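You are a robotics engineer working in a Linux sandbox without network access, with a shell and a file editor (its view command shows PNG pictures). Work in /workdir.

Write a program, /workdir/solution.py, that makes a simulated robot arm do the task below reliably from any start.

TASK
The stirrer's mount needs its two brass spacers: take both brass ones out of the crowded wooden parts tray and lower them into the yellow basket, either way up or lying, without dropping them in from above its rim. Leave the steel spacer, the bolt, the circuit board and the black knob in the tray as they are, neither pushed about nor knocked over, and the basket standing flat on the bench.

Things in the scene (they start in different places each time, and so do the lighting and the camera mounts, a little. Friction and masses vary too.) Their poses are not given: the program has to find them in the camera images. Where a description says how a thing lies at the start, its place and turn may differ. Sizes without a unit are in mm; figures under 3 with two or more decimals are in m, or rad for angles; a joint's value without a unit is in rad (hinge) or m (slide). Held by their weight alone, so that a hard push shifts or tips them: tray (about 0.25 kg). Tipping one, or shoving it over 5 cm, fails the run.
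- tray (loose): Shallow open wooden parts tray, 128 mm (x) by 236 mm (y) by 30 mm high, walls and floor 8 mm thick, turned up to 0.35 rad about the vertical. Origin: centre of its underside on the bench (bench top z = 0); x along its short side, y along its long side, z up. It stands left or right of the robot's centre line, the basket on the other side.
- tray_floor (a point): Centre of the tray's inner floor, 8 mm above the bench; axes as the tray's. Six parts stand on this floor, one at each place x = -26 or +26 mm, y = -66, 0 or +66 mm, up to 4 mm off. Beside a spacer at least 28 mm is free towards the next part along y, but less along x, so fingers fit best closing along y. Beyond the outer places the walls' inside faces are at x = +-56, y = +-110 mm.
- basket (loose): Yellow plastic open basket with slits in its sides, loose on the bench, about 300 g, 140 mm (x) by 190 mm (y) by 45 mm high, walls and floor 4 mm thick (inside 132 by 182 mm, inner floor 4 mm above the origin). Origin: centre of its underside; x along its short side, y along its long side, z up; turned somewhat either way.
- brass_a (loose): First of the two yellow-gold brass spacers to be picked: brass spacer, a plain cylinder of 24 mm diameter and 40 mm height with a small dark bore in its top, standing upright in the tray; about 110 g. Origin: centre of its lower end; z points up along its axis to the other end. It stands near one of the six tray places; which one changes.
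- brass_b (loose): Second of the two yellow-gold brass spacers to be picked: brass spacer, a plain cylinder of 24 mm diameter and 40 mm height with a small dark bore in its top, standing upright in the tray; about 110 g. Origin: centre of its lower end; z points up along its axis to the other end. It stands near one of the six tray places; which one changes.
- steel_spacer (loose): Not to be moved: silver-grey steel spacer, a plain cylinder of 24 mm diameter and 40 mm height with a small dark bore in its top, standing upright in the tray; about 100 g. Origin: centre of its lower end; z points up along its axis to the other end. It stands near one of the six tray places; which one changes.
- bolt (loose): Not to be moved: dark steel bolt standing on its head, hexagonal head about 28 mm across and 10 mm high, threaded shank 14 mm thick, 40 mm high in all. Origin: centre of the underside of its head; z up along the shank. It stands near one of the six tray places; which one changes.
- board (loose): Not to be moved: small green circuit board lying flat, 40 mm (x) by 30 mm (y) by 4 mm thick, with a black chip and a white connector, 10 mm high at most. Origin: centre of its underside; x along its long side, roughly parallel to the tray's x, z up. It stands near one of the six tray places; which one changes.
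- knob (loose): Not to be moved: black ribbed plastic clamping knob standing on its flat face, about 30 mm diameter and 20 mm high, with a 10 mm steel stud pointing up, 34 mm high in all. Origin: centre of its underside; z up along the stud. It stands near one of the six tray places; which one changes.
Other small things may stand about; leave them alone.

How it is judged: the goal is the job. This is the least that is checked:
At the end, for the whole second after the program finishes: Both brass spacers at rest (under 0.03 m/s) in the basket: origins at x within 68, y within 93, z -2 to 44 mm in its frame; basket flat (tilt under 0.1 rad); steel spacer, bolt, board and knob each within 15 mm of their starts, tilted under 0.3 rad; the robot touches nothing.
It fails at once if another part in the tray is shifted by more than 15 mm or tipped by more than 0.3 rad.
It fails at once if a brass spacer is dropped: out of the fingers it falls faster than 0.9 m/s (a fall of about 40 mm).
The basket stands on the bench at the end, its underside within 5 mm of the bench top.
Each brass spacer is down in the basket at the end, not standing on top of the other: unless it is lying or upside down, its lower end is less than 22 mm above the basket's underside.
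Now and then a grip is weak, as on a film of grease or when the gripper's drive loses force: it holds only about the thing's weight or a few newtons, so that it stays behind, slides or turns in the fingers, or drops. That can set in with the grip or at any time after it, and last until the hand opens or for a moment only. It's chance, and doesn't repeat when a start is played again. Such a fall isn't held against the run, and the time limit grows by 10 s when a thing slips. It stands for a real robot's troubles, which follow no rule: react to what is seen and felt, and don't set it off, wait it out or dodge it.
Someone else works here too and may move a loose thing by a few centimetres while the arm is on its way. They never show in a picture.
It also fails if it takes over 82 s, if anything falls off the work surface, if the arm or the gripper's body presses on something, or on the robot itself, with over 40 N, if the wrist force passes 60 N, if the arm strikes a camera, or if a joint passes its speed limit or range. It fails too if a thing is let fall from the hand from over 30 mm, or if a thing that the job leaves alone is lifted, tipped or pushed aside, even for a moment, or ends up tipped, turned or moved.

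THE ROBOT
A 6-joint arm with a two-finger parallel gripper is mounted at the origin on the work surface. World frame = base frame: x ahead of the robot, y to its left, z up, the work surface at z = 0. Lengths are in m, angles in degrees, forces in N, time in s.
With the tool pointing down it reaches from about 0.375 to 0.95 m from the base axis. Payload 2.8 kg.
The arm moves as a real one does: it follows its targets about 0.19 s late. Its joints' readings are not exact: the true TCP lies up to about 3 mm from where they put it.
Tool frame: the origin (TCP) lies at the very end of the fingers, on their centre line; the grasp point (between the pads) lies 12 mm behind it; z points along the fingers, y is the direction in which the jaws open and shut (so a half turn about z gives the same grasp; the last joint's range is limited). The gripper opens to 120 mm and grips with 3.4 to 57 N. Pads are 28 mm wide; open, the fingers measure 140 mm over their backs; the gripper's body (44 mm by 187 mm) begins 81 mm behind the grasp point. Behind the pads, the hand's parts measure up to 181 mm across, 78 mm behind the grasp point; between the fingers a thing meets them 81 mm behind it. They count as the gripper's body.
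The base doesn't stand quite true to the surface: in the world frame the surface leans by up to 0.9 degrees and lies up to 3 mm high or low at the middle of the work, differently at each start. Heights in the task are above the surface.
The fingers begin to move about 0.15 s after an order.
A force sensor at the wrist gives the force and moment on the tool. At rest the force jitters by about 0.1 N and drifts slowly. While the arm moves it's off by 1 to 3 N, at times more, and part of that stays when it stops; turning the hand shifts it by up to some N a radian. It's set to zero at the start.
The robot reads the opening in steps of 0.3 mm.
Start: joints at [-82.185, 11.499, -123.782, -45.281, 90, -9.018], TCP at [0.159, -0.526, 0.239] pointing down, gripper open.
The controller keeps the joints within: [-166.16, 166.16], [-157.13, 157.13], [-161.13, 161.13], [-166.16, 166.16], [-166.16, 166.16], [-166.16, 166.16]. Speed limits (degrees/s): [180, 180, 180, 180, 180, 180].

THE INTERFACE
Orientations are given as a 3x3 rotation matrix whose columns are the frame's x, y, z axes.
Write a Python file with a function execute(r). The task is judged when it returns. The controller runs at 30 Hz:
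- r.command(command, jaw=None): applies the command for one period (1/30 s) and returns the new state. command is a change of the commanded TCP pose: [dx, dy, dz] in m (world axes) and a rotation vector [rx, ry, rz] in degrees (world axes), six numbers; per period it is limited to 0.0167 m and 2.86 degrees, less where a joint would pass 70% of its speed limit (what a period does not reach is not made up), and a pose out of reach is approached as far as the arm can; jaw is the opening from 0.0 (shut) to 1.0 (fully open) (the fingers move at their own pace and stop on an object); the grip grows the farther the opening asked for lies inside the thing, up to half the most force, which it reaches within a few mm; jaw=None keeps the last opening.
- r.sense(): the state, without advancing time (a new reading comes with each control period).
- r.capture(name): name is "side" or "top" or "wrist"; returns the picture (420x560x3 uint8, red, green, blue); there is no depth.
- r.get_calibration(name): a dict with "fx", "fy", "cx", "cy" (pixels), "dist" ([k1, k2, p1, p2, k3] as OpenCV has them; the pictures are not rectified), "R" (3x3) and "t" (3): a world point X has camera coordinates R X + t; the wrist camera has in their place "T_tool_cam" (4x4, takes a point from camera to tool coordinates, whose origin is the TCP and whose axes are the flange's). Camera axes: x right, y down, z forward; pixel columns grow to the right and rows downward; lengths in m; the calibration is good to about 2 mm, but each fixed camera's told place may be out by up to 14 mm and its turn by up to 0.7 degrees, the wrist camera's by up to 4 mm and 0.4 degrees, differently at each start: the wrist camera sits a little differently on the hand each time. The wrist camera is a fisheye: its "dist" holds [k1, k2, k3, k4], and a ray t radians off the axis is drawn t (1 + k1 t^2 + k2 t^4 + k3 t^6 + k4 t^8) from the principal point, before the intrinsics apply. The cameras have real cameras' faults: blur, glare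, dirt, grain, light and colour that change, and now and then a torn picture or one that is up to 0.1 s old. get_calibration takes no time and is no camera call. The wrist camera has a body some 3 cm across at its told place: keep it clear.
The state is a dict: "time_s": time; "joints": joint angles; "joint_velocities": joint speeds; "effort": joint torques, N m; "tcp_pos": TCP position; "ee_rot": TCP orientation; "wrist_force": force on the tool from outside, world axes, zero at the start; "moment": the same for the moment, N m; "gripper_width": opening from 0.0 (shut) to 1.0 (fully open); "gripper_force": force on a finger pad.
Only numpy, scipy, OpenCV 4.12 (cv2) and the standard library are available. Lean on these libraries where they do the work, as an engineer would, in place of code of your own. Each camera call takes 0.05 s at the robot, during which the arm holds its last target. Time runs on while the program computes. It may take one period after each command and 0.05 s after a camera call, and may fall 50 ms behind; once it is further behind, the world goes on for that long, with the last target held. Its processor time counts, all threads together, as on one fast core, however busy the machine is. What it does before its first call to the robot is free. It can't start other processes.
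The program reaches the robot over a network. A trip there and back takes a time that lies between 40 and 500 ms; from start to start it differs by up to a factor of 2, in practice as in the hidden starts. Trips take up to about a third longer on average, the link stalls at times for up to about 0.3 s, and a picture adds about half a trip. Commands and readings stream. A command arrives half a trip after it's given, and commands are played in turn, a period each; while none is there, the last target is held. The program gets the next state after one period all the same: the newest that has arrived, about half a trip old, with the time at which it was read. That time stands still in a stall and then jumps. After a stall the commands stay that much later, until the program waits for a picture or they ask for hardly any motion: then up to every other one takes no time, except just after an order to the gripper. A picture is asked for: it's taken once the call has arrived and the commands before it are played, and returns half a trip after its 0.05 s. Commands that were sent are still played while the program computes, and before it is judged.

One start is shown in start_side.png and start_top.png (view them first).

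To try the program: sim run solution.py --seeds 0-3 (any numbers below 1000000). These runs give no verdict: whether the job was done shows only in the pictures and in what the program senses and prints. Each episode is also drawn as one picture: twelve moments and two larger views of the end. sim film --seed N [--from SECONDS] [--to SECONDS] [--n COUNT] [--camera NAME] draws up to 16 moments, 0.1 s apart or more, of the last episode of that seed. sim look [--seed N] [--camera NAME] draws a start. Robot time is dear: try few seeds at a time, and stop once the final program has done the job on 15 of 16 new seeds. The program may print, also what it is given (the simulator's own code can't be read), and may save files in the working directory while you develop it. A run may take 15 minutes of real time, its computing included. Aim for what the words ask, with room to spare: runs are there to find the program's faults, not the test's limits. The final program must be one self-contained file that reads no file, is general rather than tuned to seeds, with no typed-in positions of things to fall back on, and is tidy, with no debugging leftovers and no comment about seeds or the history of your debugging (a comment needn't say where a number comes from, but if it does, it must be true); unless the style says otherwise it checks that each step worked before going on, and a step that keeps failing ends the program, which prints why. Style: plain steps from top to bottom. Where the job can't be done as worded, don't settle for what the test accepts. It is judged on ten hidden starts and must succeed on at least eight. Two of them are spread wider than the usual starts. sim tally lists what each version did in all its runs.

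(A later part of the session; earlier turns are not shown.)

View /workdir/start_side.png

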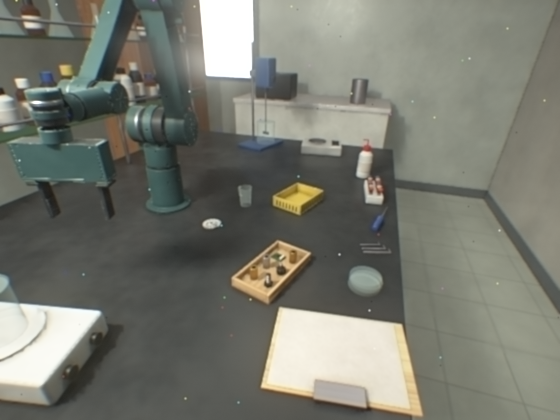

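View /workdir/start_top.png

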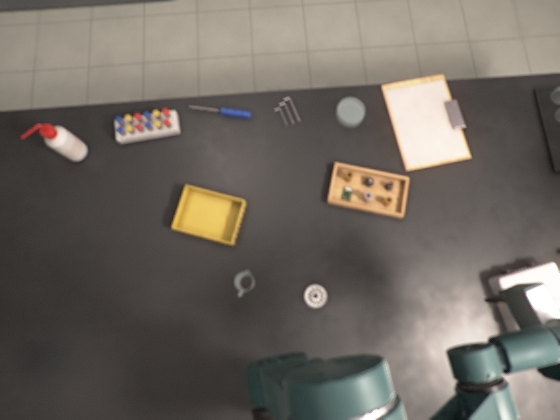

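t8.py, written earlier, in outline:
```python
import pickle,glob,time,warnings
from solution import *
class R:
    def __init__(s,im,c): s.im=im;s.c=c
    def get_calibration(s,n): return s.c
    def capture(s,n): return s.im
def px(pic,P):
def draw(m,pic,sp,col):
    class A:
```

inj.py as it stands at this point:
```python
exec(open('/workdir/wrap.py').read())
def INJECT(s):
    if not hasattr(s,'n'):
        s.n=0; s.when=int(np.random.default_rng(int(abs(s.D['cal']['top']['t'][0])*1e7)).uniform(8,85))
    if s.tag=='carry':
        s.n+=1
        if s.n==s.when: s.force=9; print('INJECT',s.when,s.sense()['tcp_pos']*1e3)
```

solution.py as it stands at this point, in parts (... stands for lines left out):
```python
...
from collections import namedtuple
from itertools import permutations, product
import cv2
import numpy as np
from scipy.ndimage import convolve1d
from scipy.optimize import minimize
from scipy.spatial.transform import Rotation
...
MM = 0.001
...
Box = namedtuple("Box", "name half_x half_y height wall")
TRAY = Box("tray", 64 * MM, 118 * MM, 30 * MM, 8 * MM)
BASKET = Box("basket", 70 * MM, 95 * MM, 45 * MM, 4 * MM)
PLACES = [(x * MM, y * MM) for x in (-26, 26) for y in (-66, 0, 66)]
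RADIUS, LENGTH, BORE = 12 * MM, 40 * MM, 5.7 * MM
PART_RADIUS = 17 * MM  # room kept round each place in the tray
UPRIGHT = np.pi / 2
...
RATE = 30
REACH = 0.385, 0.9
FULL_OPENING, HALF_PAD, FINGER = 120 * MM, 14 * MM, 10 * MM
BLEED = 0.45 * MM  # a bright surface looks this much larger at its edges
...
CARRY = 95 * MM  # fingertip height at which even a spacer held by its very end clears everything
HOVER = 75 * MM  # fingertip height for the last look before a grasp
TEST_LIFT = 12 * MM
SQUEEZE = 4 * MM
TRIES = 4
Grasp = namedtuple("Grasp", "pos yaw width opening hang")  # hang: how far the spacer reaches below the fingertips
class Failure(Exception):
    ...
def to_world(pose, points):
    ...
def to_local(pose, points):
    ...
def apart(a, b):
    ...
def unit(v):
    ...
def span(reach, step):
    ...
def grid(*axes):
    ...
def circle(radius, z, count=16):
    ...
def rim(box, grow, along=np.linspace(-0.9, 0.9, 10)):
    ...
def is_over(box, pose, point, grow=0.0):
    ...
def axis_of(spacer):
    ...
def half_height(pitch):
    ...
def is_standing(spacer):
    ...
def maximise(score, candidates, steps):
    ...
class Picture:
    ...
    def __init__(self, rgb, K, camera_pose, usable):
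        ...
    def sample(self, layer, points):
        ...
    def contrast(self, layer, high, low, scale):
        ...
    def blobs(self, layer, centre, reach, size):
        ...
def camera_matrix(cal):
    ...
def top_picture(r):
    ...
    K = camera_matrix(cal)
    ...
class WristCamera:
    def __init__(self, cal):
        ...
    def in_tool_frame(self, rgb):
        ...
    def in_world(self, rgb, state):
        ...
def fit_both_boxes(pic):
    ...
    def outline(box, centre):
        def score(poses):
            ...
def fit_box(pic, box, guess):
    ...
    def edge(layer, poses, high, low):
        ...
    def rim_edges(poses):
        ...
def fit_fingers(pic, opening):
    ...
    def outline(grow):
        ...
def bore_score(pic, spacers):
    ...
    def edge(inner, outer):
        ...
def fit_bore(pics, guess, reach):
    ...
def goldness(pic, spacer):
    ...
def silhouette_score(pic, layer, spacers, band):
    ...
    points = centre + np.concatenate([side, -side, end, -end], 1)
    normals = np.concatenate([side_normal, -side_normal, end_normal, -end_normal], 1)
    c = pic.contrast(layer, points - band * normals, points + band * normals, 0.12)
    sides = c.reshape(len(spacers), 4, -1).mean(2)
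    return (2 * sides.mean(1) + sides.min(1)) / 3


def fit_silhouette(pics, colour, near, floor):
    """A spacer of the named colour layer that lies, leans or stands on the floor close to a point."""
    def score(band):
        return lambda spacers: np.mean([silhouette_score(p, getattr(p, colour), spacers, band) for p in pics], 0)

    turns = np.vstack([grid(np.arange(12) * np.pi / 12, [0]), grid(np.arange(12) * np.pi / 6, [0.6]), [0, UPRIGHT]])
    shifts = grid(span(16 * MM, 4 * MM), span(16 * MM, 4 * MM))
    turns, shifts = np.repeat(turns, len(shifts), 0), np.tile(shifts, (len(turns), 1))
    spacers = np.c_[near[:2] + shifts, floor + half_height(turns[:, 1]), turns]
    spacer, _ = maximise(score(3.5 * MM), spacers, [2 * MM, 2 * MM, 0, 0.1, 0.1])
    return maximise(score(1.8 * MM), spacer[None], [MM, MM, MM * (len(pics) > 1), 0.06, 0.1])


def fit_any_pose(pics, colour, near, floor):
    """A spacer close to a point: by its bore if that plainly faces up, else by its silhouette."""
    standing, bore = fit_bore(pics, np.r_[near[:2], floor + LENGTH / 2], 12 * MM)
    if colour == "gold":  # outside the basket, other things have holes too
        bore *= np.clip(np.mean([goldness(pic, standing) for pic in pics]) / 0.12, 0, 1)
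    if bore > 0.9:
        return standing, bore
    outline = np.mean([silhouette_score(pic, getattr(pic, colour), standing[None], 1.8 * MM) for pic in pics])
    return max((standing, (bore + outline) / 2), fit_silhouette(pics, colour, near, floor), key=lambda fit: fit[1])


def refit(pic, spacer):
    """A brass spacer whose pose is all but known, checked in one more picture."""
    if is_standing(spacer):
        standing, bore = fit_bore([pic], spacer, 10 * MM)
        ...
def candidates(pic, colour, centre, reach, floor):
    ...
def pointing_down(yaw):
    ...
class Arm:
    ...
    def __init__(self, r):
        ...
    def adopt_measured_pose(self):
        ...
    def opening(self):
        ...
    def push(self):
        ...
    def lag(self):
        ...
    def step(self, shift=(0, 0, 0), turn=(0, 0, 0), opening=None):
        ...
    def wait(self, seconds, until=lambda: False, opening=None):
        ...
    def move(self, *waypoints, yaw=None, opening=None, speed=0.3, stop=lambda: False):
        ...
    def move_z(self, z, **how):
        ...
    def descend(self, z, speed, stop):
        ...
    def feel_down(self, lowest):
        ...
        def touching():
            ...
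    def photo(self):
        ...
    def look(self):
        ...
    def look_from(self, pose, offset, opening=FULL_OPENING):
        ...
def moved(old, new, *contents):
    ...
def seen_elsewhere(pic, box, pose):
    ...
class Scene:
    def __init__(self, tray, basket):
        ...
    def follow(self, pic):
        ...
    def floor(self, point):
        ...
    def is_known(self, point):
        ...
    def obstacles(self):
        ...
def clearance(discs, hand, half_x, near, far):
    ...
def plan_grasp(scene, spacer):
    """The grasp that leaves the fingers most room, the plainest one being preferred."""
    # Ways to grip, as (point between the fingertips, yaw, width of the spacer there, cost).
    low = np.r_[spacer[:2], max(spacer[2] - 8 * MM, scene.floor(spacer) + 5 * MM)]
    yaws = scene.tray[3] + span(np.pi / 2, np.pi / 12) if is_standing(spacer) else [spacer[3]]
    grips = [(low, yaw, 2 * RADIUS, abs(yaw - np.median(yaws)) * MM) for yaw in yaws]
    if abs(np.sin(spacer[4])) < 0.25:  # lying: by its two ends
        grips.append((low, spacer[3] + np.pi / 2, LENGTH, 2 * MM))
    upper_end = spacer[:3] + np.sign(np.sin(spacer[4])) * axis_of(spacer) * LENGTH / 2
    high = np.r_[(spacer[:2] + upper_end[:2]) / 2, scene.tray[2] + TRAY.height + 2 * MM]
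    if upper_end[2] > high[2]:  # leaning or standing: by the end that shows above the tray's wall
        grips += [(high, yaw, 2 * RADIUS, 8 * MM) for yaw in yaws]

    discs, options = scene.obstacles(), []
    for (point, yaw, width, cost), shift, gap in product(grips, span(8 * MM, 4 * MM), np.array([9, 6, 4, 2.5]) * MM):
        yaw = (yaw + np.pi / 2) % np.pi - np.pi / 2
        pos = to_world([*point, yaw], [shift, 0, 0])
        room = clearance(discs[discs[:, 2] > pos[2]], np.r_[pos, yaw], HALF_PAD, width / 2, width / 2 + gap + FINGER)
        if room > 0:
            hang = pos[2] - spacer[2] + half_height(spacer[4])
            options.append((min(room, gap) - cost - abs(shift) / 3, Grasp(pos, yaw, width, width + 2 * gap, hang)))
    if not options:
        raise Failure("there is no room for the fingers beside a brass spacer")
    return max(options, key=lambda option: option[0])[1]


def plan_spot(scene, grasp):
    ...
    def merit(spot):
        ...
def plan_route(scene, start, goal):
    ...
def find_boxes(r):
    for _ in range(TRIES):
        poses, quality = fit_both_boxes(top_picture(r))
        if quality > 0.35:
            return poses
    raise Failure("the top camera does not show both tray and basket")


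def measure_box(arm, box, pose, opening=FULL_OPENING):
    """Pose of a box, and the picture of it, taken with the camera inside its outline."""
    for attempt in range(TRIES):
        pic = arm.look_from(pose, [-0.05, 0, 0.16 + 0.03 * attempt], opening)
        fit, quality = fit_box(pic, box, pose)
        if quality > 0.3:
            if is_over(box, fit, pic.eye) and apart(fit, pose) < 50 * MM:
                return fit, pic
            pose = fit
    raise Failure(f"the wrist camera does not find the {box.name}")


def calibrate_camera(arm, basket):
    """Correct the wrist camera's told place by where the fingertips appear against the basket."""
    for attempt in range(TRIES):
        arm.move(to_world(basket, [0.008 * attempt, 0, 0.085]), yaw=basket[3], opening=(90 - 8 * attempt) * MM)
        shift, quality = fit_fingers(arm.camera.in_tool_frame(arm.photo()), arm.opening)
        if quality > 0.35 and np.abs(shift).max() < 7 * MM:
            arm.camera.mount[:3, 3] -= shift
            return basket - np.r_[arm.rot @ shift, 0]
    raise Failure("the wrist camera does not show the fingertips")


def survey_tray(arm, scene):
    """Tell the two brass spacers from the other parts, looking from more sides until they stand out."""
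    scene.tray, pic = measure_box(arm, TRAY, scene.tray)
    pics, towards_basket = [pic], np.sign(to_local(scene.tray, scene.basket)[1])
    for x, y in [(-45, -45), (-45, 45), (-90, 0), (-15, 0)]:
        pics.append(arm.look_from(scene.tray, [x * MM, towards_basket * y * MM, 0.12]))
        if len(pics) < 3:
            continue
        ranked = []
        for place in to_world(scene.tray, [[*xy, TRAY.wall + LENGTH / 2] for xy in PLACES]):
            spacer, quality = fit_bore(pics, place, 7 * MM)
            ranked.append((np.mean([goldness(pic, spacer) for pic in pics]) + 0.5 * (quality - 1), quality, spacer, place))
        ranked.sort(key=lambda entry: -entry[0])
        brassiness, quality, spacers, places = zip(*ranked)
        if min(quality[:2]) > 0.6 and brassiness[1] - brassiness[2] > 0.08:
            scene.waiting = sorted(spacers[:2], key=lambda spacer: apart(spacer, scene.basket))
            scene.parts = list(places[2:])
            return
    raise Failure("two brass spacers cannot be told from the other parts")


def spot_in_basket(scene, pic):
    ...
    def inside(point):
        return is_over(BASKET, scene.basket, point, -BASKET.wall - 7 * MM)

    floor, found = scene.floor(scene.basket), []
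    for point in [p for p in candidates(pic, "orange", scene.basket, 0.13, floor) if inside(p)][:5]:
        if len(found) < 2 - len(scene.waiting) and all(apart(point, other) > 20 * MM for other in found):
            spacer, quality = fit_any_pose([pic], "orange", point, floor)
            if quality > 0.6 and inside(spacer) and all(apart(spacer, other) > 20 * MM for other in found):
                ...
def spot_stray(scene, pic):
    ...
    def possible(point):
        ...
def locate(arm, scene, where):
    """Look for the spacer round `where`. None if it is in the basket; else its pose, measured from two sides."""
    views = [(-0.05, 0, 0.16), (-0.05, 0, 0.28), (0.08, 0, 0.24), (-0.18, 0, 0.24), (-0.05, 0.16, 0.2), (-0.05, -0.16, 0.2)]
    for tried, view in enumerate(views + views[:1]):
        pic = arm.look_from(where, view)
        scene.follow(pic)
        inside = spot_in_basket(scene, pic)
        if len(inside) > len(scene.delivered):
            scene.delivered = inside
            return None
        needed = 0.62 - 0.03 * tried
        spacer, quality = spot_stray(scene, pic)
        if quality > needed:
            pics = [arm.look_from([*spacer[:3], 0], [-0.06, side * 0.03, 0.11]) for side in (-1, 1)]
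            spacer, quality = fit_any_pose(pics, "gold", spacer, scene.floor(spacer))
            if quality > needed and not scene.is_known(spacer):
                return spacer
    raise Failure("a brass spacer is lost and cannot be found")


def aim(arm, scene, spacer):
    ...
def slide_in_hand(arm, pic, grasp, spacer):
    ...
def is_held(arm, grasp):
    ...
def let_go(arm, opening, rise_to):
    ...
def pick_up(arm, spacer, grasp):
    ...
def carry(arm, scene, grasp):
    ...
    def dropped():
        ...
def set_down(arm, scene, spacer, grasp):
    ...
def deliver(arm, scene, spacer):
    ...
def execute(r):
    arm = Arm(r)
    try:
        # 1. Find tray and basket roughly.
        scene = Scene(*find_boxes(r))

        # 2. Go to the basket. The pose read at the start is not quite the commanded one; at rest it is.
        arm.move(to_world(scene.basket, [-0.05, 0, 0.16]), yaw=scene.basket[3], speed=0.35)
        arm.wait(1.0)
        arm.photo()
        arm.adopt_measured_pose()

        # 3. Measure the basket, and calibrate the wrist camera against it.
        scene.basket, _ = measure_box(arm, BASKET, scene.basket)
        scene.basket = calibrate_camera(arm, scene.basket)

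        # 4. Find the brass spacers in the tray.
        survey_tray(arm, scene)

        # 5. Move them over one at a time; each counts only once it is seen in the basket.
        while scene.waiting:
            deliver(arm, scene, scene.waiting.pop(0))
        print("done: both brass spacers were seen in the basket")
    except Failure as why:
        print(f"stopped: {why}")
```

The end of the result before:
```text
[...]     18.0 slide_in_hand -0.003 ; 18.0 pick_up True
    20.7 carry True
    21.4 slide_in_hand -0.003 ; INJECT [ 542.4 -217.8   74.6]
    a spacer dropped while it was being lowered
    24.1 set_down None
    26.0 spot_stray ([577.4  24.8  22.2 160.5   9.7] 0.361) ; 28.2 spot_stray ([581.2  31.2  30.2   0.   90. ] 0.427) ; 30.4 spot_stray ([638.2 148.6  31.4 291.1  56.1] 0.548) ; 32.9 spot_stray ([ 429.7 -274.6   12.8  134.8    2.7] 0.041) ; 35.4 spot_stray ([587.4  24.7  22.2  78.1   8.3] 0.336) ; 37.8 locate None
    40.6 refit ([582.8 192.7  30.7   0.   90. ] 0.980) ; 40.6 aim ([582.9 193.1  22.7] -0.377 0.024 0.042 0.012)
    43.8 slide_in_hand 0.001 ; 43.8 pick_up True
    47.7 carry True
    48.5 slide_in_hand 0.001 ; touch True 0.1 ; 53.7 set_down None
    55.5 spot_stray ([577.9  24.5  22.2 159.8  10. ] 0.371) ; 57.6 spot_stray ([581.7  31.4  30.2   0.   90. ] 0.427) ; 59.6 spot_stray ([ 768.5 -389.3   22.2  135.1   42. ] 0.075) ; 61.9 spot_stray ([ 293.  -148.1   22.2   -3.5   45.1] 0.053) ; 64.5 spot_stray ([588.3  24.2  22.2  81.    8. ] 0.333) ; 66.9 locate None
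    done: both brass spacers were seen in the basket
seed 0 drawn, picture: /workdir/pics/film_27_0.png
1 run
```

```bash
cd /workdir; cat > t10.py <<'E'
import pickle,glob,os,sys,cv2,numpy as np
rows=[]
for f in sorted(glob.glob('data/r_*.pkl'),key=os.path.getmtime)[-int(sys.argv[1]):]:
    D=pickle.load(open(f,'rb'));print(f)
    L=[s[2][...,::-1] for s in D['shots'] if s[1]=='locate']
    A=[s[2][...,::-1] for s in D['shots'] if s[1] in('pick_up','aim')]
    L=[L[0],L[min(2,len(L)-1)],L[-1],A[-1]]; rows.append(np.hstack([l[:360,50:510] for l in L]))
cv2.imwrite('m.png',np.vstack(rows))
E
python3 t10.py 4; sim film --seed 19 --from 25.5 --to 28 --n 12 --camera wrist
```

View /workdir/m.png

```text
data/r_53202.pkl
data/r_49488.pkl
data/r_47685.pkl
data/r_51579.pkl
picture: /workdir/pics/part_1_19.png
```

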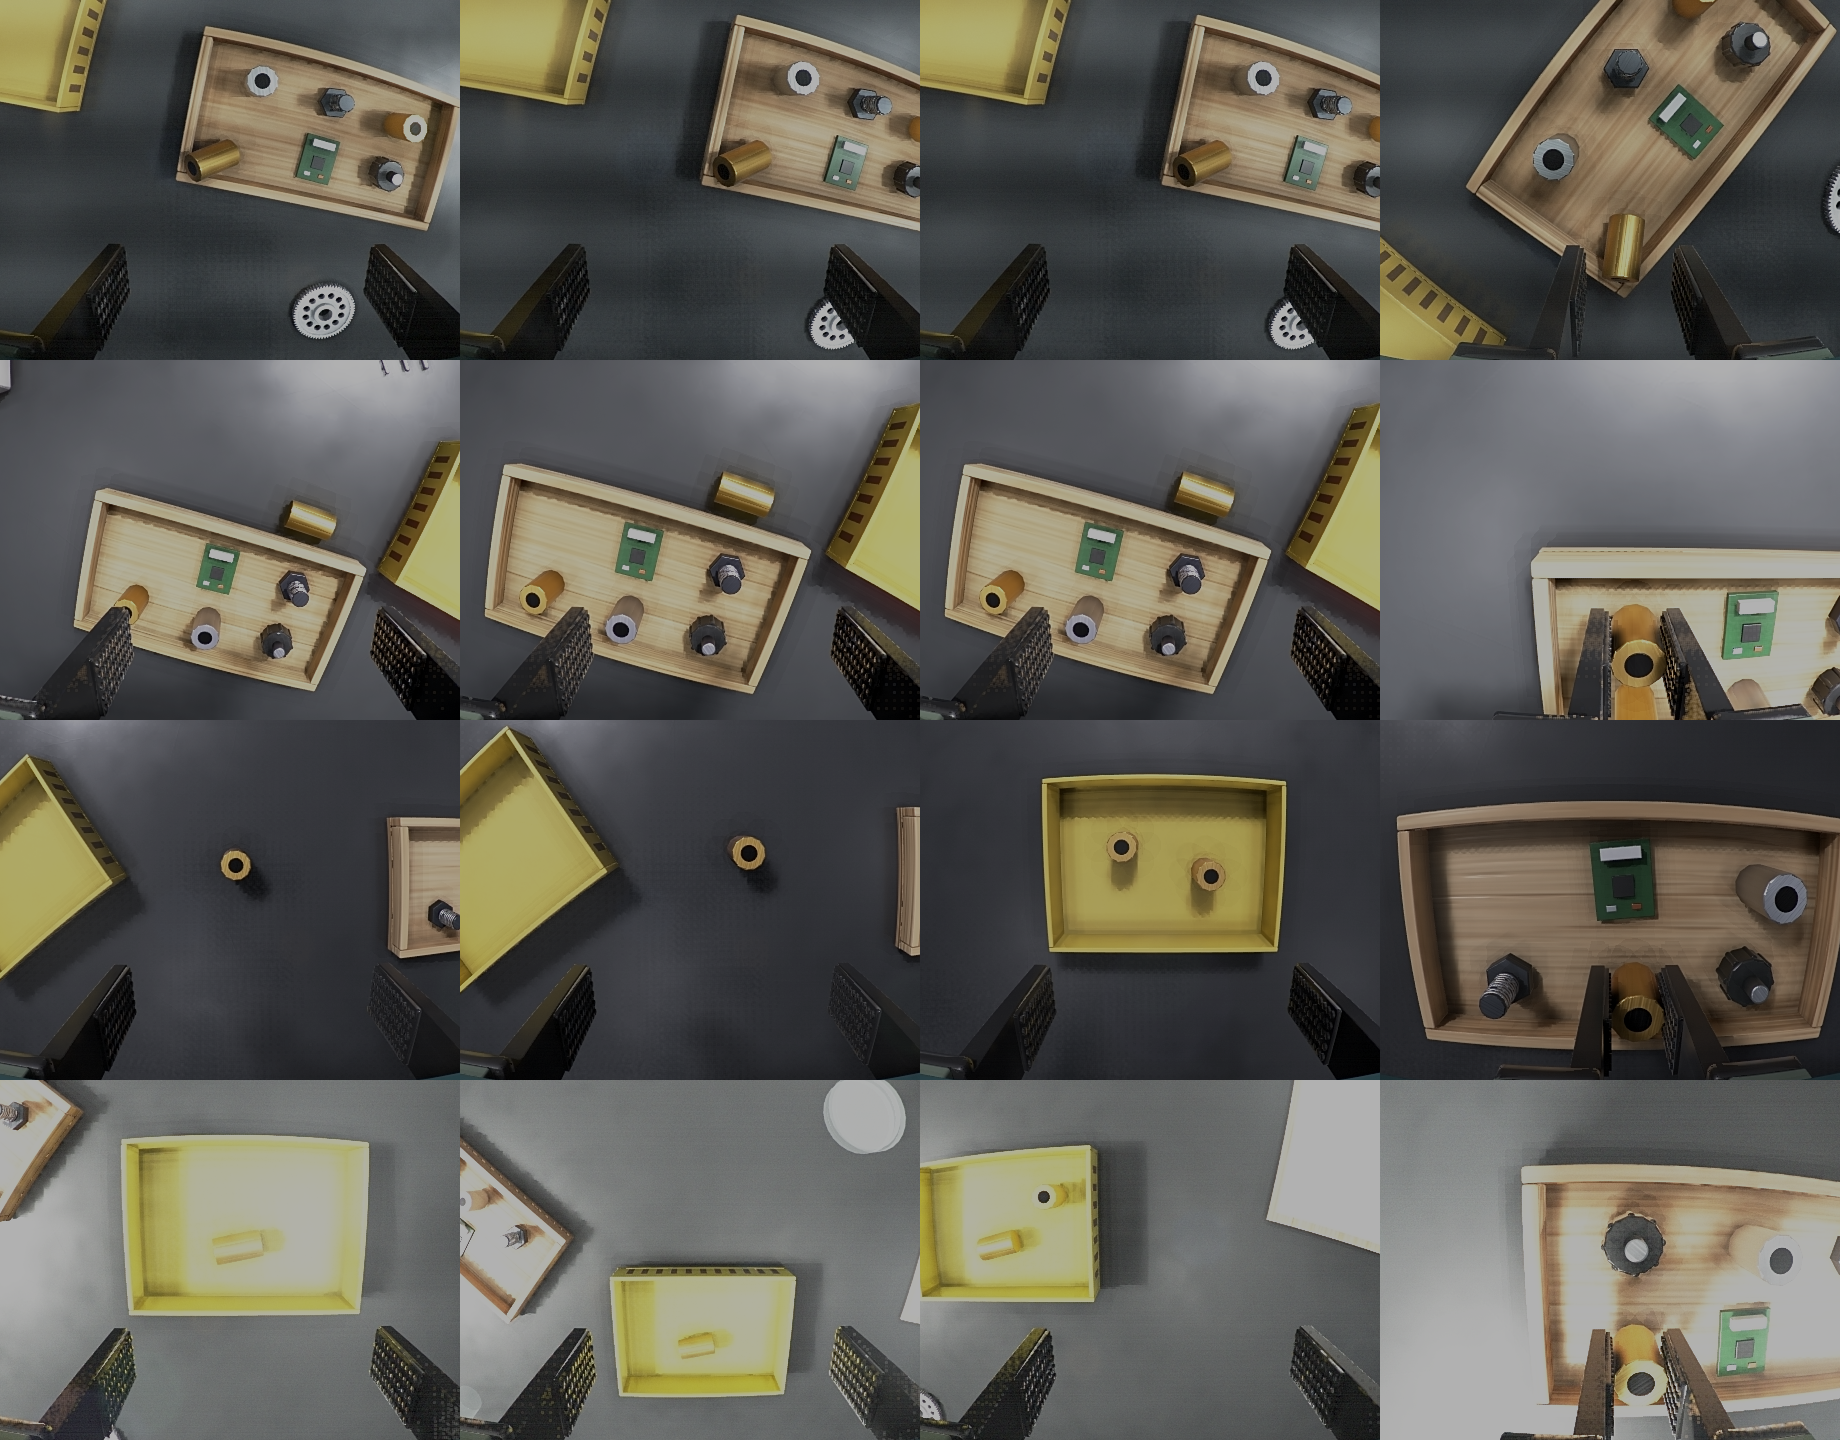

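```bash
cd /workdir; python3 - <<'E'
s=open('solution.py').read()
def rep(a,b):
    global s
    assert s.count(a)==1,a
    s=s.replace(a,b)
def between(a,b,new):
    global s
    i=s.index(a); j=s.index(b,i); s=s[:i]+new+s[j:]
between("def fit_silhouette","def fit_any_pose",'''def fit_silhouette(pics, colour, near, floor):
    """A spacer of the named colour layer that rests on the floor close to a point.

    Only several pictures can tell whether it leans; lying flat gets the benefit of the doubt.
    """
    def resting(spacers):
        return np.c_[spacers[:, :2], floor + half_height(spacers[:, 4]), spacers[:, 3:]]

    def score(band):
        return lambda spacers: np.mean([silhouette_score(p, getattr(p, colour), resting(spacers), band) for p in pics], 0)

    fits, shifts = [], span(16 * MM, 4 * MM)
    for pitch in (0, UPRIGHT, -0.6, 0.6)[:4 if len(pics) > 1 else 2]:
        headings = [0] if pitch == UPRIGHT else np.arange(12) * np.pi / 12
        turn, tilt = 0.1 * (pitch != UPRIGHT), 0.15 * (pitch not in (0, UPRIGHT))
        spacer, _ = maximise(score(3.5 * MM), grid(near[0] + shifts, near[1] + shifts, [0], headings, [pitch]),
                             [2 * MM, 2 * MM, 0, turn, 0])
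        spacer, quality = maximise(score(1.3 * MM), spacer[None], [MM, MM, 0, turn, tilt])
        fits.append((resting(spacer[None])[0], quality - 0.03 * (pitch != 0)))
    return max(fits, key=lambda fit: fit[1])


''')
rep('''            pics = [arm.look_from([*spacer[:3], 0], [-0.06, side * 0.03, 0.11]) for side in (-1, 1)]
''','''            pics = [arm.look_from([*spacer[:3], 0], [x, y, 0.1]) for x, y in ((-0.08, -0.07), (-0.08, 0.07), (-0.01, 0))]
''')
rep("measured from two sides","measured from three sides")
open('solution.py','w').write(s)
E
cat > t11.py <<'E'
from t8 import *
import solution,os
def load(f):
    D=pickle.load(open(f,'rb'));S=D['shots']
    (T,B),q=fit_both_boxes(top_picture(R(S[0][2],D['cal']['top'])))
    cam=WristCamera(D['cal']['wrist']);c=[s for s in S if s[1]=='calibrate_camera'][-1]
    sh,q=fit_fingers(cam.in_tool_frame(c[2]),c[3]['gripper_width']*.12);cam.mount[:3,3]-=sh
    P=lambda tag:[cam.in_world(s[2],s[3]) for s in S if s[1]==tag]
    mb=P('measure_box');B,qb=fit_box(mb[0],BASKET,B);T,qt=fit_box(mb[1],TRAY,T)
    return Scene(T,B),P,D,cam
if __name__=='__main__':
  for f,near,idx in(('53202',[.4216,.007],[0,1,2]),('49488',[.681,.014],[0,1,2])):
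    sc,P,D,cam=load(f'data/r_{f}.pkl');L=P('locate');near=np.r_[near,0.02]
    for pics in([L[0]],L[1:3],L[:3],L[:3]+P('aim')[1:2]):
        t=time.time();sp,q=fit_any_pose(pics,'gold',near,sc.floor(near));print(f,len(pics),sp*U,round(q,2),round(time.time()-t,2))
  for f in sorted(glob.glob('data/r_*.pkl')):
    sc,P,D,cam=load(f);fl=sc.floor(sc.basket);out=[]
    for pic in P('measure_box')[:1]+P('calibrate_camera')[:1]+P('locate'):
        if apart(pic.eye,sc.basket)>.25: continue
        c=[p for p in candidates(pic,'orange',sc.basket,.13,fl) if is_over(BASKET,sc.basket,p,-.011)][:5]
        fits=sorted([fit_any_pose([pic],'orange',p,fl) for p in c],key=lambda x:-x[1]);k=[]
        for sp,q in fits:
            if is_over(BASKET,sc.basket,sp,-.011) and all(apart(sp,o)>.02 for o,_ in k): k.append((sp,q))
        out.append([round(float(q),2) for _,q in k[:3]])
    print(f,out)
E
python3 t11.py; python3 t8.py | grep -E "both|s[01]0"
```

```text
53202 1 [417.1   5.8  19.  150.3   0. ] 0.52 0.08
53202 2 [421.9   9.1  29.6 105.6  44.3] 0.75 0.43
53202 3 [421.7   9.1  29.3 106.7  42.3] 0.71 0.52
53202 4 [421.8   9.4  29.7 105.9  46.2] 0.68 0.79
49488 1 [680.3  13.1  13.7  70.9   0. ] 0.87 0.08
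49488 2 [680.9  14.6  17.4  72.3  11.4] 0.85 0.29
49488 3 [680.3  13.5  13.7  72.3   0. ] 0.83 0.29
49488 3 [680.3  13.5  13.7  72.3   0. ] 0.83 0.29
data/r_43701.pkl [[], [0.04, 0.04], [1.0, 0.04], [1.0, 1.0]]
data/r_45960.pkl [[], [0.05, 0.04], [0.99, 0.16, 0.03], [1.0, 1.0]]
data/r_47410.pkl [[0.43], [0.3], [1.0, 0.47, 0.46], [0.99, 0.99, 0.42]]
data/r_47685.pkl [[], [], [], [0.09, 0.01], [], [1.0], [1.0, 1.0]]
data/r_49082.pkl [[0.39], [0.09, 0.04], [0.99, 0.39, 0.27], [1.0, 0.99, 0.38]]
data/r_49488.pkl [[0.47, 0.35, 0.28], [0.43, 0.25, 0.23], [], []]
data/r_49849.pkl [[], [0.05], [1.0], [1.0, 1.0]]
data/r_51579.pkl [[], [0.29], [0.26], [0.34], [0.41, 0.07], [0.22], [0.27], [0.57], [0.94, 0.25], [0.97, 0.34], [0.97, 0.4, 0.13], [0.32, 0.12], [0.94, 0.25], [0.99, 0.6]]
data/r_52154.pkl [[0.07], [0.16], [1.0, 0.34, 0.04], [1.0, 1.0, 0.35]]
data/r_53202.pkl [[0.08], [0.06], [0.04], [], [0.19, 0.11, 0.03]]
data/r_54508.pkl [[], [], [], [], [0.01], [0.87, 0.32], [1.0, 0.88, 0.35]]
data/r_60941.pkl [[0.49, 0.06], [0.08], [0.04], [0.04], [0.17, 0.05, 0.02], [0.64, 0.43], [1.0, 0.6, 0.47]]
   s00 0 [538.  343.2  23.    0.   90. ] 1.0 0.54
    both [537.5 343.1  23.2   0.   90. ] 0.99 3.0
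   s10 1 [ 645.8 -451.9    9.6   97.     0. ] 0.18 0.85
   s00 0 [ 482.2 -259.2   21.6   70.3    0. ] 0.87 0.63
    both [ 481.5 -259.4   21.6   72.1    0. ] 0.88 9.6
   s10 0 [ 514.  -203.5   21.6   76.2    0. ] 0.24 0.87
   s00 0 [589.5 331.8  18.  163.1   0. ] 0.19 0.72
   s10 1 [ 654.8 -439.5   11.     8.3    0. ] 0.22 1.03
   s00 0 [643.1 211.6  21.2  80.4   0. ] 0.73 0.67
    both [642.8 210.5  21.2  82.    0. ] 0.8 9.2
   s10 0 [540.3 263.   13.5 168.9   0. ] 0.95 0.65
    both [537.6 262.4  13.5 167.5   0. ] 0.95 1.5
Traceback (most recent call last):
  File "/workdir/t8.py", line 46, in <module>
    try: print('   ',plan_grasp(sc,sp)[1:])
                     ~~~~~~~~~~^^^^^^^
  File "/workdir/solution.py", line 529, in plan_grasp
    discs, options = scene.obstacles(), []
                     ~~~~~~~~~~~~~~~^^
  File "/workdir/solution.py", line 500, in obstacles
    discs = [[*part + top, PART_RADIUS] for part in self.parts]
               ~~~~~^~~~~
ValueError: operands could not be broadcast together with shapes (5,) (3,)
```

```bash
cd /workdir; python3 - <<'E'
s=open('solution.py').read()
def rep(a,b):
    global s
    assert s.count(a)==1,a
    s=s.replace(a,b)
def between(a,b,new):
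    global s
    i=s.index(a); j=s.index(b,i); s=s[:i]+new+s[j:]
rep("[[*part + top,","[[*part[:3] + top,")
between("    fits, shifts = [], span(16","def fit_any_pose",'''    starts, fits, shifts = [], [], span(16 * MM, 4 * MM)
    for pitch in (0, -0.6, 0.6, UPRIGHT):
        headings = [0] if pitch == UPRIGHT else np.arange(12) * np.pi / 12
        spacers = grid(near[0] + shifts, near[1] + shifts, [0], headings, [pitch])
        scores = score(3.5 * MM)(spacers)
        starts.append((spacers[scores.argmax()], scores.max()))
    for start, _ in sorted(starts, key=lambda fit: -fit[1])[:len(pics)]:
        pitch = start[4]
        turn, tilt = 0.1 * (pitch != UPRIGHT), 0.15 * (pitch not in (0, UPRIGHT))
        spacer, quality = maximise(score(1.5 * MM), start[None], [2 * MM, 2 * MM, 0, turn, tilt])
        fits.append((resting(spacer[None])[0], quality - 0.03 * (pitch != 0)))
    return max(fits, key=lambda fit: fit[1])


''')
open('solution.py','w').write(s)
E
cat > t12.py <<'E'
from t11 import *
sets=[]
for f in('51579','54508','60941','47410','49082','49488','52154'):
    sc,P,D,cam=load(f'data/r_{f}.pkl')
    sets.append((f,sc,[p for p in P('measure_box')[:1]+P('locate') if apart(p.eye,sc.basket)<.2]))
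LAY={'o2':lambda r,g,b:2*(r-g),'o2-g':lambda r,g,b:2*(r-g)-g,'-2g':lambda r,g,b:-2*g,'o3-2g':lambda r,g,b:3*(r-g)-2*g,'o2-g-b':lambda r,g,b:2*(r-g)-g-.5*b}
for name,fn in LAY.items():
  print(name)
  for f,sc,pics in sets:
    fl=sc.floor(sc.basket);out=[]
    for pic in pics:
        if not hasattr(pic,'rgbl'): pic.rgbl=(pic.bright,pic.bright-pic.orange/2,pic.bright-pic.warm)
        pic.orange=fn(*pic.rgbl)
        c=[p for p in candidates(pic,'orange',sc.basket,.13,fl) if is_over(BASKET,sc.basket,p,-.011)][:5]
        fits=sorted([fit_any_pose([pic],'orange',p,fl) for p in c],key=lambda x:-x[1]);k=[]
        for sp,q in fits:
            if is_over(BASKET,sc.basket,sp,-.011) and all(apart(sp,o)>.02 for o,_ in k): k.append((sp,q))
        out.append([int(q*100) for _,q in k[:3]])
    print('  ',f,out)
E
python3 t12.py; python3 t11.py | head -8
```

```text
o2
   51579 [[], [38], [45], [46, 6], [25], [30], [54], [93, 33], [97, 43], [97, 45, 7], [39, 12], [94, 26], [99, 58]]
   54508 [[], [], [], [88], [99, 89]]
   60941 [[48, 4], [1], [2], [16, 5, 2], [75, 43], [99, 76, 46]]
   47410 [[43], [99, 48], [99, 99]]
   49082 [[38], [99, 39, 27], [99, 99, 37]]
   49488 [[50, 38, 35], []]
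   52154 [[4], [99, 34, 2], [99, 99, 35]]
o2-g
   51579 [[31], [59, 42], [63, 39, 23], [61, 15], [44, 5, 0], [50, 27], [70, 41], [93, 39, 23], [97, 62, 43], [97, 59, 13], [59, 13, 10], [94, 46, 23], [99, 71, 45]]
   54508 [[62, 58], [55, 48, 45], [37, 32, 27], [89, 67, 39], [99, 95]]
   60941 [[81, 78, 68], [6], [62, 7, 6], [29, 6, 2], [89, 78, 68], [99, 79, 70]]
   47410 [[73, 59], [99, 76, 60], [99, 99, 75]]
   49082 [[74, 67], [99, 73], [99, 99, 70]]
   49488 [[83, 79, 64], [52]]
   52154 [[81, 69, 56], [99, 57, 57], [99, 99]]
-2g
   51579 [[44, 40, 27], [59, 45], [62, 43, 39], [62], [44, 5, 0], [49], [70, 49], [93, 43, 22], [97, 61, 44], [97, 59], [60, 17, 9], [94, 45], [99, 72, 55]]
   54508 [[55, 51], [75, 74, 68], [52, 33, 31], [92, 80, 57], [99, 88]]
   60941 [[82, 81, 74], [5], [87, 6], [7, 2], [83, 78, 77], [99, 82, 77]]
   47410 [[78, 70, 70], [99, 81, 69], [99, 99, 67]]
   49082 [[80, 79, 68], [99, 81], [99, 99, 76]]
   49488 [[90, 82, 70], [63, 52]]
   52154 [[89, 77, 74], [99, 77, 73], [99, 99]]
o3-2g
   51579 [[60, 50], [70, 56], [73, 61, 57], [73, 21], [63, 10, 0], [65], [76, 60], [93, 53], [97, 73, 58], [97, 70], [74, 18, 15], [94, 61], [99, 77, 66]]
   54508 [[77, 77, 56], [76, 74, 66], [79, 45, 30], [95, 81, 56], [99, 94]]
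   60941 [[89, 87, 84], [13], [88, 78, 14], [38, 12, 2], [80, 77, 76], [99, 77, 75]]
   47410 [[81, 74, 69], [99, 83], [99, 99, 89]]
   49082 [[81, 79, 70], [99, 85], [99, 99, 85]]
   49488 [[80, 80, 77], [62]]
   52154 [[88, 78, 76], [99, 73, 71], [99, 99, 71]]
o2-g-b
   51579 [[68], [70, 62], [72, 66, 39], [69, 43, 38], [63, 12, 0], [67, 41, 39], [76], [93, 66, 66], [97, 61], [97, 69, 32], [73, 23, 16], [94, 65, 35], [99, 76]]
   54508 [[68], [67, 61, 34], [62, 33, 30], [92, 76], [99, 94, 74]]
   60941 [[87, 85, 11], [5], [72, 9, 9], [30, 9, 3], [82, 79, 59], [99, 75, 69]]
   47410 [[79], [99, 74, 56], [99, 99, 79]]
   49082 [[80, 62, 1], [99, 79, 64], [99, 99, 76]]
   49488 [[86, 76, 75], []]
   52154 [[86, 76, 75], [99, 80, 66], [99, 99, 72]]
53202 1 [421.6   9.4  29.2 107.3  41.2] 0.66 0.04
53202 2 [421.6   9.3  29.  107.1  39.4] 0.81 0.15
53202 3 [421.6   9.4  28.7 107.9  37.3] 0.76 0.19
53202 4 [421.7   9.7  29.8 106.2  46.2] 0.72 0.34
49488 1 [681.8  15.9  22.5  74.6 -31.9] 0.83 0.04
49488 2 [680.7  14.7  18.9  72.3 -16.7] 0.85 0.14
49488 3 [680.3  13.6  13.7  72.2   0. ] 0.85 0.22
49488 3 [680.3  13.6  13.7  72.2   0. ] 0.85 0.22
```

```bash
cd /workdir; python3 - <<'E'
s=open('solution.py').read()
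def rep(a,b):
    global s
    assert s.count(a)==1,a
    s=s.replace(a,b)
rep('''            if quality > 0.6 and inside(spacer) and''','''            seen_before = any(apart(spacer, other) < 8 * MM for other in scene.delivered)
            if quality > (0.25 if seen_before else 0.55) and inside(spacer) and''')
rep("abs(np.sin(spacer[4])) < 0.25","abs(np.sin(spacer[4])) < 0.35")
open('solution.py','w').write(s)
E
sed -i 's/s.when=int(.*/&; s.when={25:25}.get(s.when,s.when)/' inj.py; sim run inj.py --seeds 19; sim run inj.py --seeds 23-25
```

```text
seed 19: ran (58.14 s, 2.23 s of it while the program computed)
  peaks (forces smoothed over 0.04 s; joint_speed as a share of its limit): {'wrist_N': 11.82, 'joint_speed': 0.33}
  printed:
    6.2 measure_box ([557.9 208.6   0.9 -14.6])
    7.5 fit_fingers ([-1.  -1.5  1.9] 0.577) ; 7.5 calibrate_camera [558.5 206.9   2.8 -14.6]
    9.8 measure_box ([444.3 -89.3  -0.8 -11.4])
    12.6 survey_tray None
    13.8 refit ([430.5 -18.1  27.4   0.   90. ] 0.999) ; 13.8 aim ([430.7 -18.1  19.4] -0.198 0.024 0.042 0.012)
    17.0 slide_in_hand -0.001 ; 17.0 pick_up True
    INJECT 25 [430.7 -18.2  86.9]
    18.1 carry False
    a spacer dropped on the way
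    20.2 spot_stray ([420.5   5.5  19.2 104.9   0. ] 0.625) ; 24.4 locate [421.2   9.2  29.3  97.5  40.4]
    26.8 refit ([419.   11.6  29.3 103.9  40.4] 0.738) ; 28.1 refit ([420.2  10.5  29.3  97.4  40.4] 0.781) ; 28.1 aim ([417.8  18.4  31.2] -1.327 0.024 0.042 0.024)
    30.9 pick_up True
    33.4 carry True
    touch True -0.3 ; 39.0 set_down None
    40.6 locate None
    42.9 refit ([ 452.  -156.9   25.8    0.    90. ] 0.999) ; 42.9 aim ([ 452.6 -157.2   17.8] -0.198 0.024 0.042 0.012)
    46.0 slide_in_hand -0.003 ; 46.0 pick_up True
    49.2 carry True
    49.9 slide_in_hand -0.003 ; touch True -0.5 ; 55.3 set_down None
    56.8 locate None
    done: both brass spacers were seen in the basket
seed 19 drawn, picture: /workdir/pics/film_28_19.png
1 run
seed 23: ran (65.29 s, 2.25 s of it while the program computed)
  peaks (forces smoothed over 0.04 s; joint_speed as a share of its limit): {'wrist_N': 9.28, 'joint_speed': 0.26}; upsets: ['basket was moved 27 mm at 2.3 s']
  printed:
    5.6 measure_box ([ 653.3 -172.     6.4  -25.1])
    7.0 fit_fingers ([-0.8  1.1 -2.8] 0.650) ; 7.0 calibrate_camera [ 654.5 -171.3    3.5  -25.1]
    9.1 measure_box ([613.5  97.8   0.8 -16.3])
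    11.9 survey_tray None
    13.4 refit ([659.5 156.6  27.2   0.   90. ] 1.000) ; 13.4 aim ([660.  156.8  19.2] -0.284 0.024 0.042 0.012)
    16.6 slide_in_hand 0.008 ; touch False -4.4 ; the grip does not hold
    19.5 pick_up False
    20.6 refit ([659.1 156.9  27.2   0.   90. ] 1.000) ; 20.6 aim ([659.8 157.   19.2] -0.284 0.024 0.042 0.012)
    23.9 slide_in_hand -0.003 ; 23.9 pick_up True
    INJECT 47 [700.3 123.4 100. ]
    25.7 carry False
    a spacer dropped on the way
    27.6 spot_stray ([680.1  14.   22.1  73.  -30.1] 0.822) ; 32.3 locate [677.   14.2  19.   70.9  16.8]
    33.6 refit ([678.4  13.6  19.   68.8  16.8] 0.966) ; 33.6 aim ([681.5  12.6  11. ] -0.333 0.040 0.058 0.009)
    36.9 pick_up True
    39.2 carry True
    touch True 1.1 ; 45.8 set_down None
    47.3 locate None
    49.5 refit ([608.7 170.1  26.6   0.   90. ] 1.000) ; 49.5 aim ([608.7 170.2  18.6] -0.284 0.024 0.042 0.012)
    52.9 slide_in_hand -0.002 ; 52.9 pick_up True
    56.3 carry True
    57.1 slide_in_hand -0.002 ; touch True -1.2 ; 62.4 set_down None
    63.9 locate None
    done: both brass spacers were seen in the basket
seed 24: ran (39.88 s, 1.69 s of it while the program computed)
  peaks (forces smoothed over 0.04 s; joint_speed as a share of its limit): {'wrist_N': 9.53, 'joint_speed': 0.32}; upsets: ['basket was moved 35 mm at 2.9 s']
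  printed:
    6.3 measure_box ([580.9 161.1   0.6 -28. ])
    7.7 fit_fingers ([ 3.1 -2.3  2.7] 0.418) ; 7.7 calibrate_camera [577.1 160.5   3.3 -28. ]
    10.3 measure_box ([ 484.3 -233.3   -2.3  -12.6])
    13.3 survey_tray None
    14.5 refit ([ 470.9 -164.7   26.1    0.    90. ] 0.999) ; 14.5 aim ([ 470.8 -164.5   18.1] -0.219 0.024 0.042 0.012)
    17.6 slide_in_hand 0.001 ; 17.6 pick_up True
    INJECT 79 [541.9  74.7  99.5]
    20.6 carry False
    a spacer dropped on the way
    22.5 locate None
    24.8 refit ([ 510.3 -239.    26.1    0.    90. ] 0.999) ; 24.8 aim ([ 510.6 -238.7   18.1] -0.219 0.024 0.042 0.012)
    28.0 slide_in_hand -0.003 ; 28.0 pick_up True
    31.5 carry True
    32.3 slide_in_hand -0.002 ; touch True 0.9 ; 37.1 set_down None
    38.5 locate None
    done: both brass spacers were seen in the basket
seed 25: ran (58.05 s, 2.08 s of it while the program computed)
  peaks (forces smoothed over 0.04 s; joint_speed as a share of its limit): {'wrist_N': 17.4, 'joint_speed': 0.29}
  printed:
    5.4 measure_box ([ 520.3 -226.     0.8   22.4])
    6.7 fit_fingers ([-1.8 -2.1  1.3] 0.510) ; 6.7 calibrate_camera [ 522.8 -227.2    2.1   22.4]
    9.3 measure_box ([406.7 183.    2.    7.7])
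    12.2 survey_tray None
    13.5 refit ([432.  186.   27.9   0.   90. ] 1.000) ; 13.5 aim ([432.5 186.5  19.9] 0.134 0.024 0.042 0.012)
    16.8 slide_in_hand -0.003 ; 16.8 pick_up True
    INJECT 8 [432.3 186.3  32.2]
    17.3 carry False
    a spacer dropped on the way
    19.2 spot_stray ([432.9 186.4  30.    0.   90. ] 0.999) ; 23.4 locate [432.9 185.9  28.6   0.   90. ]
    24.6 refit ([432.2 185.2  28.6   0.   90. ] 1.000) ; 24.6 aim ([432.6 185.5  20.6] 0.134 0.024 0.042 0.012)
    27.9 slide_in_hand -0.002 ; 27.9 pick_up True
    31.7 carry True
    32.5 slide_in_hand -0.002 ; touch True 0.3 ; 37.7 set_down None
    39.2 locate None
    41.9 refit ([422.5 248.3  28.2   0.   90. ] 1.000) ; 41.9 aim ([422.6 248.9  20.2] 0.134 0.024 0.042 0.012)
    45.1 slide_in_hand -0.002 ; 45.1 pick_up True
    48.9 carry True
    49.7 slide_in_hand -0.002 ; touch True 0.1 ; 55.1 set_down None
    56.7 locate None
    done: both brass spacers were seen in the basket
seed 23 drawn, picture: /workdir/pics/film_31_23.png
seed 24 drawn, picture: /workdir/pics/film_31_24.png
seed 25 drawn, picture: /workdir/pics/film_31_25.png
3 run
```

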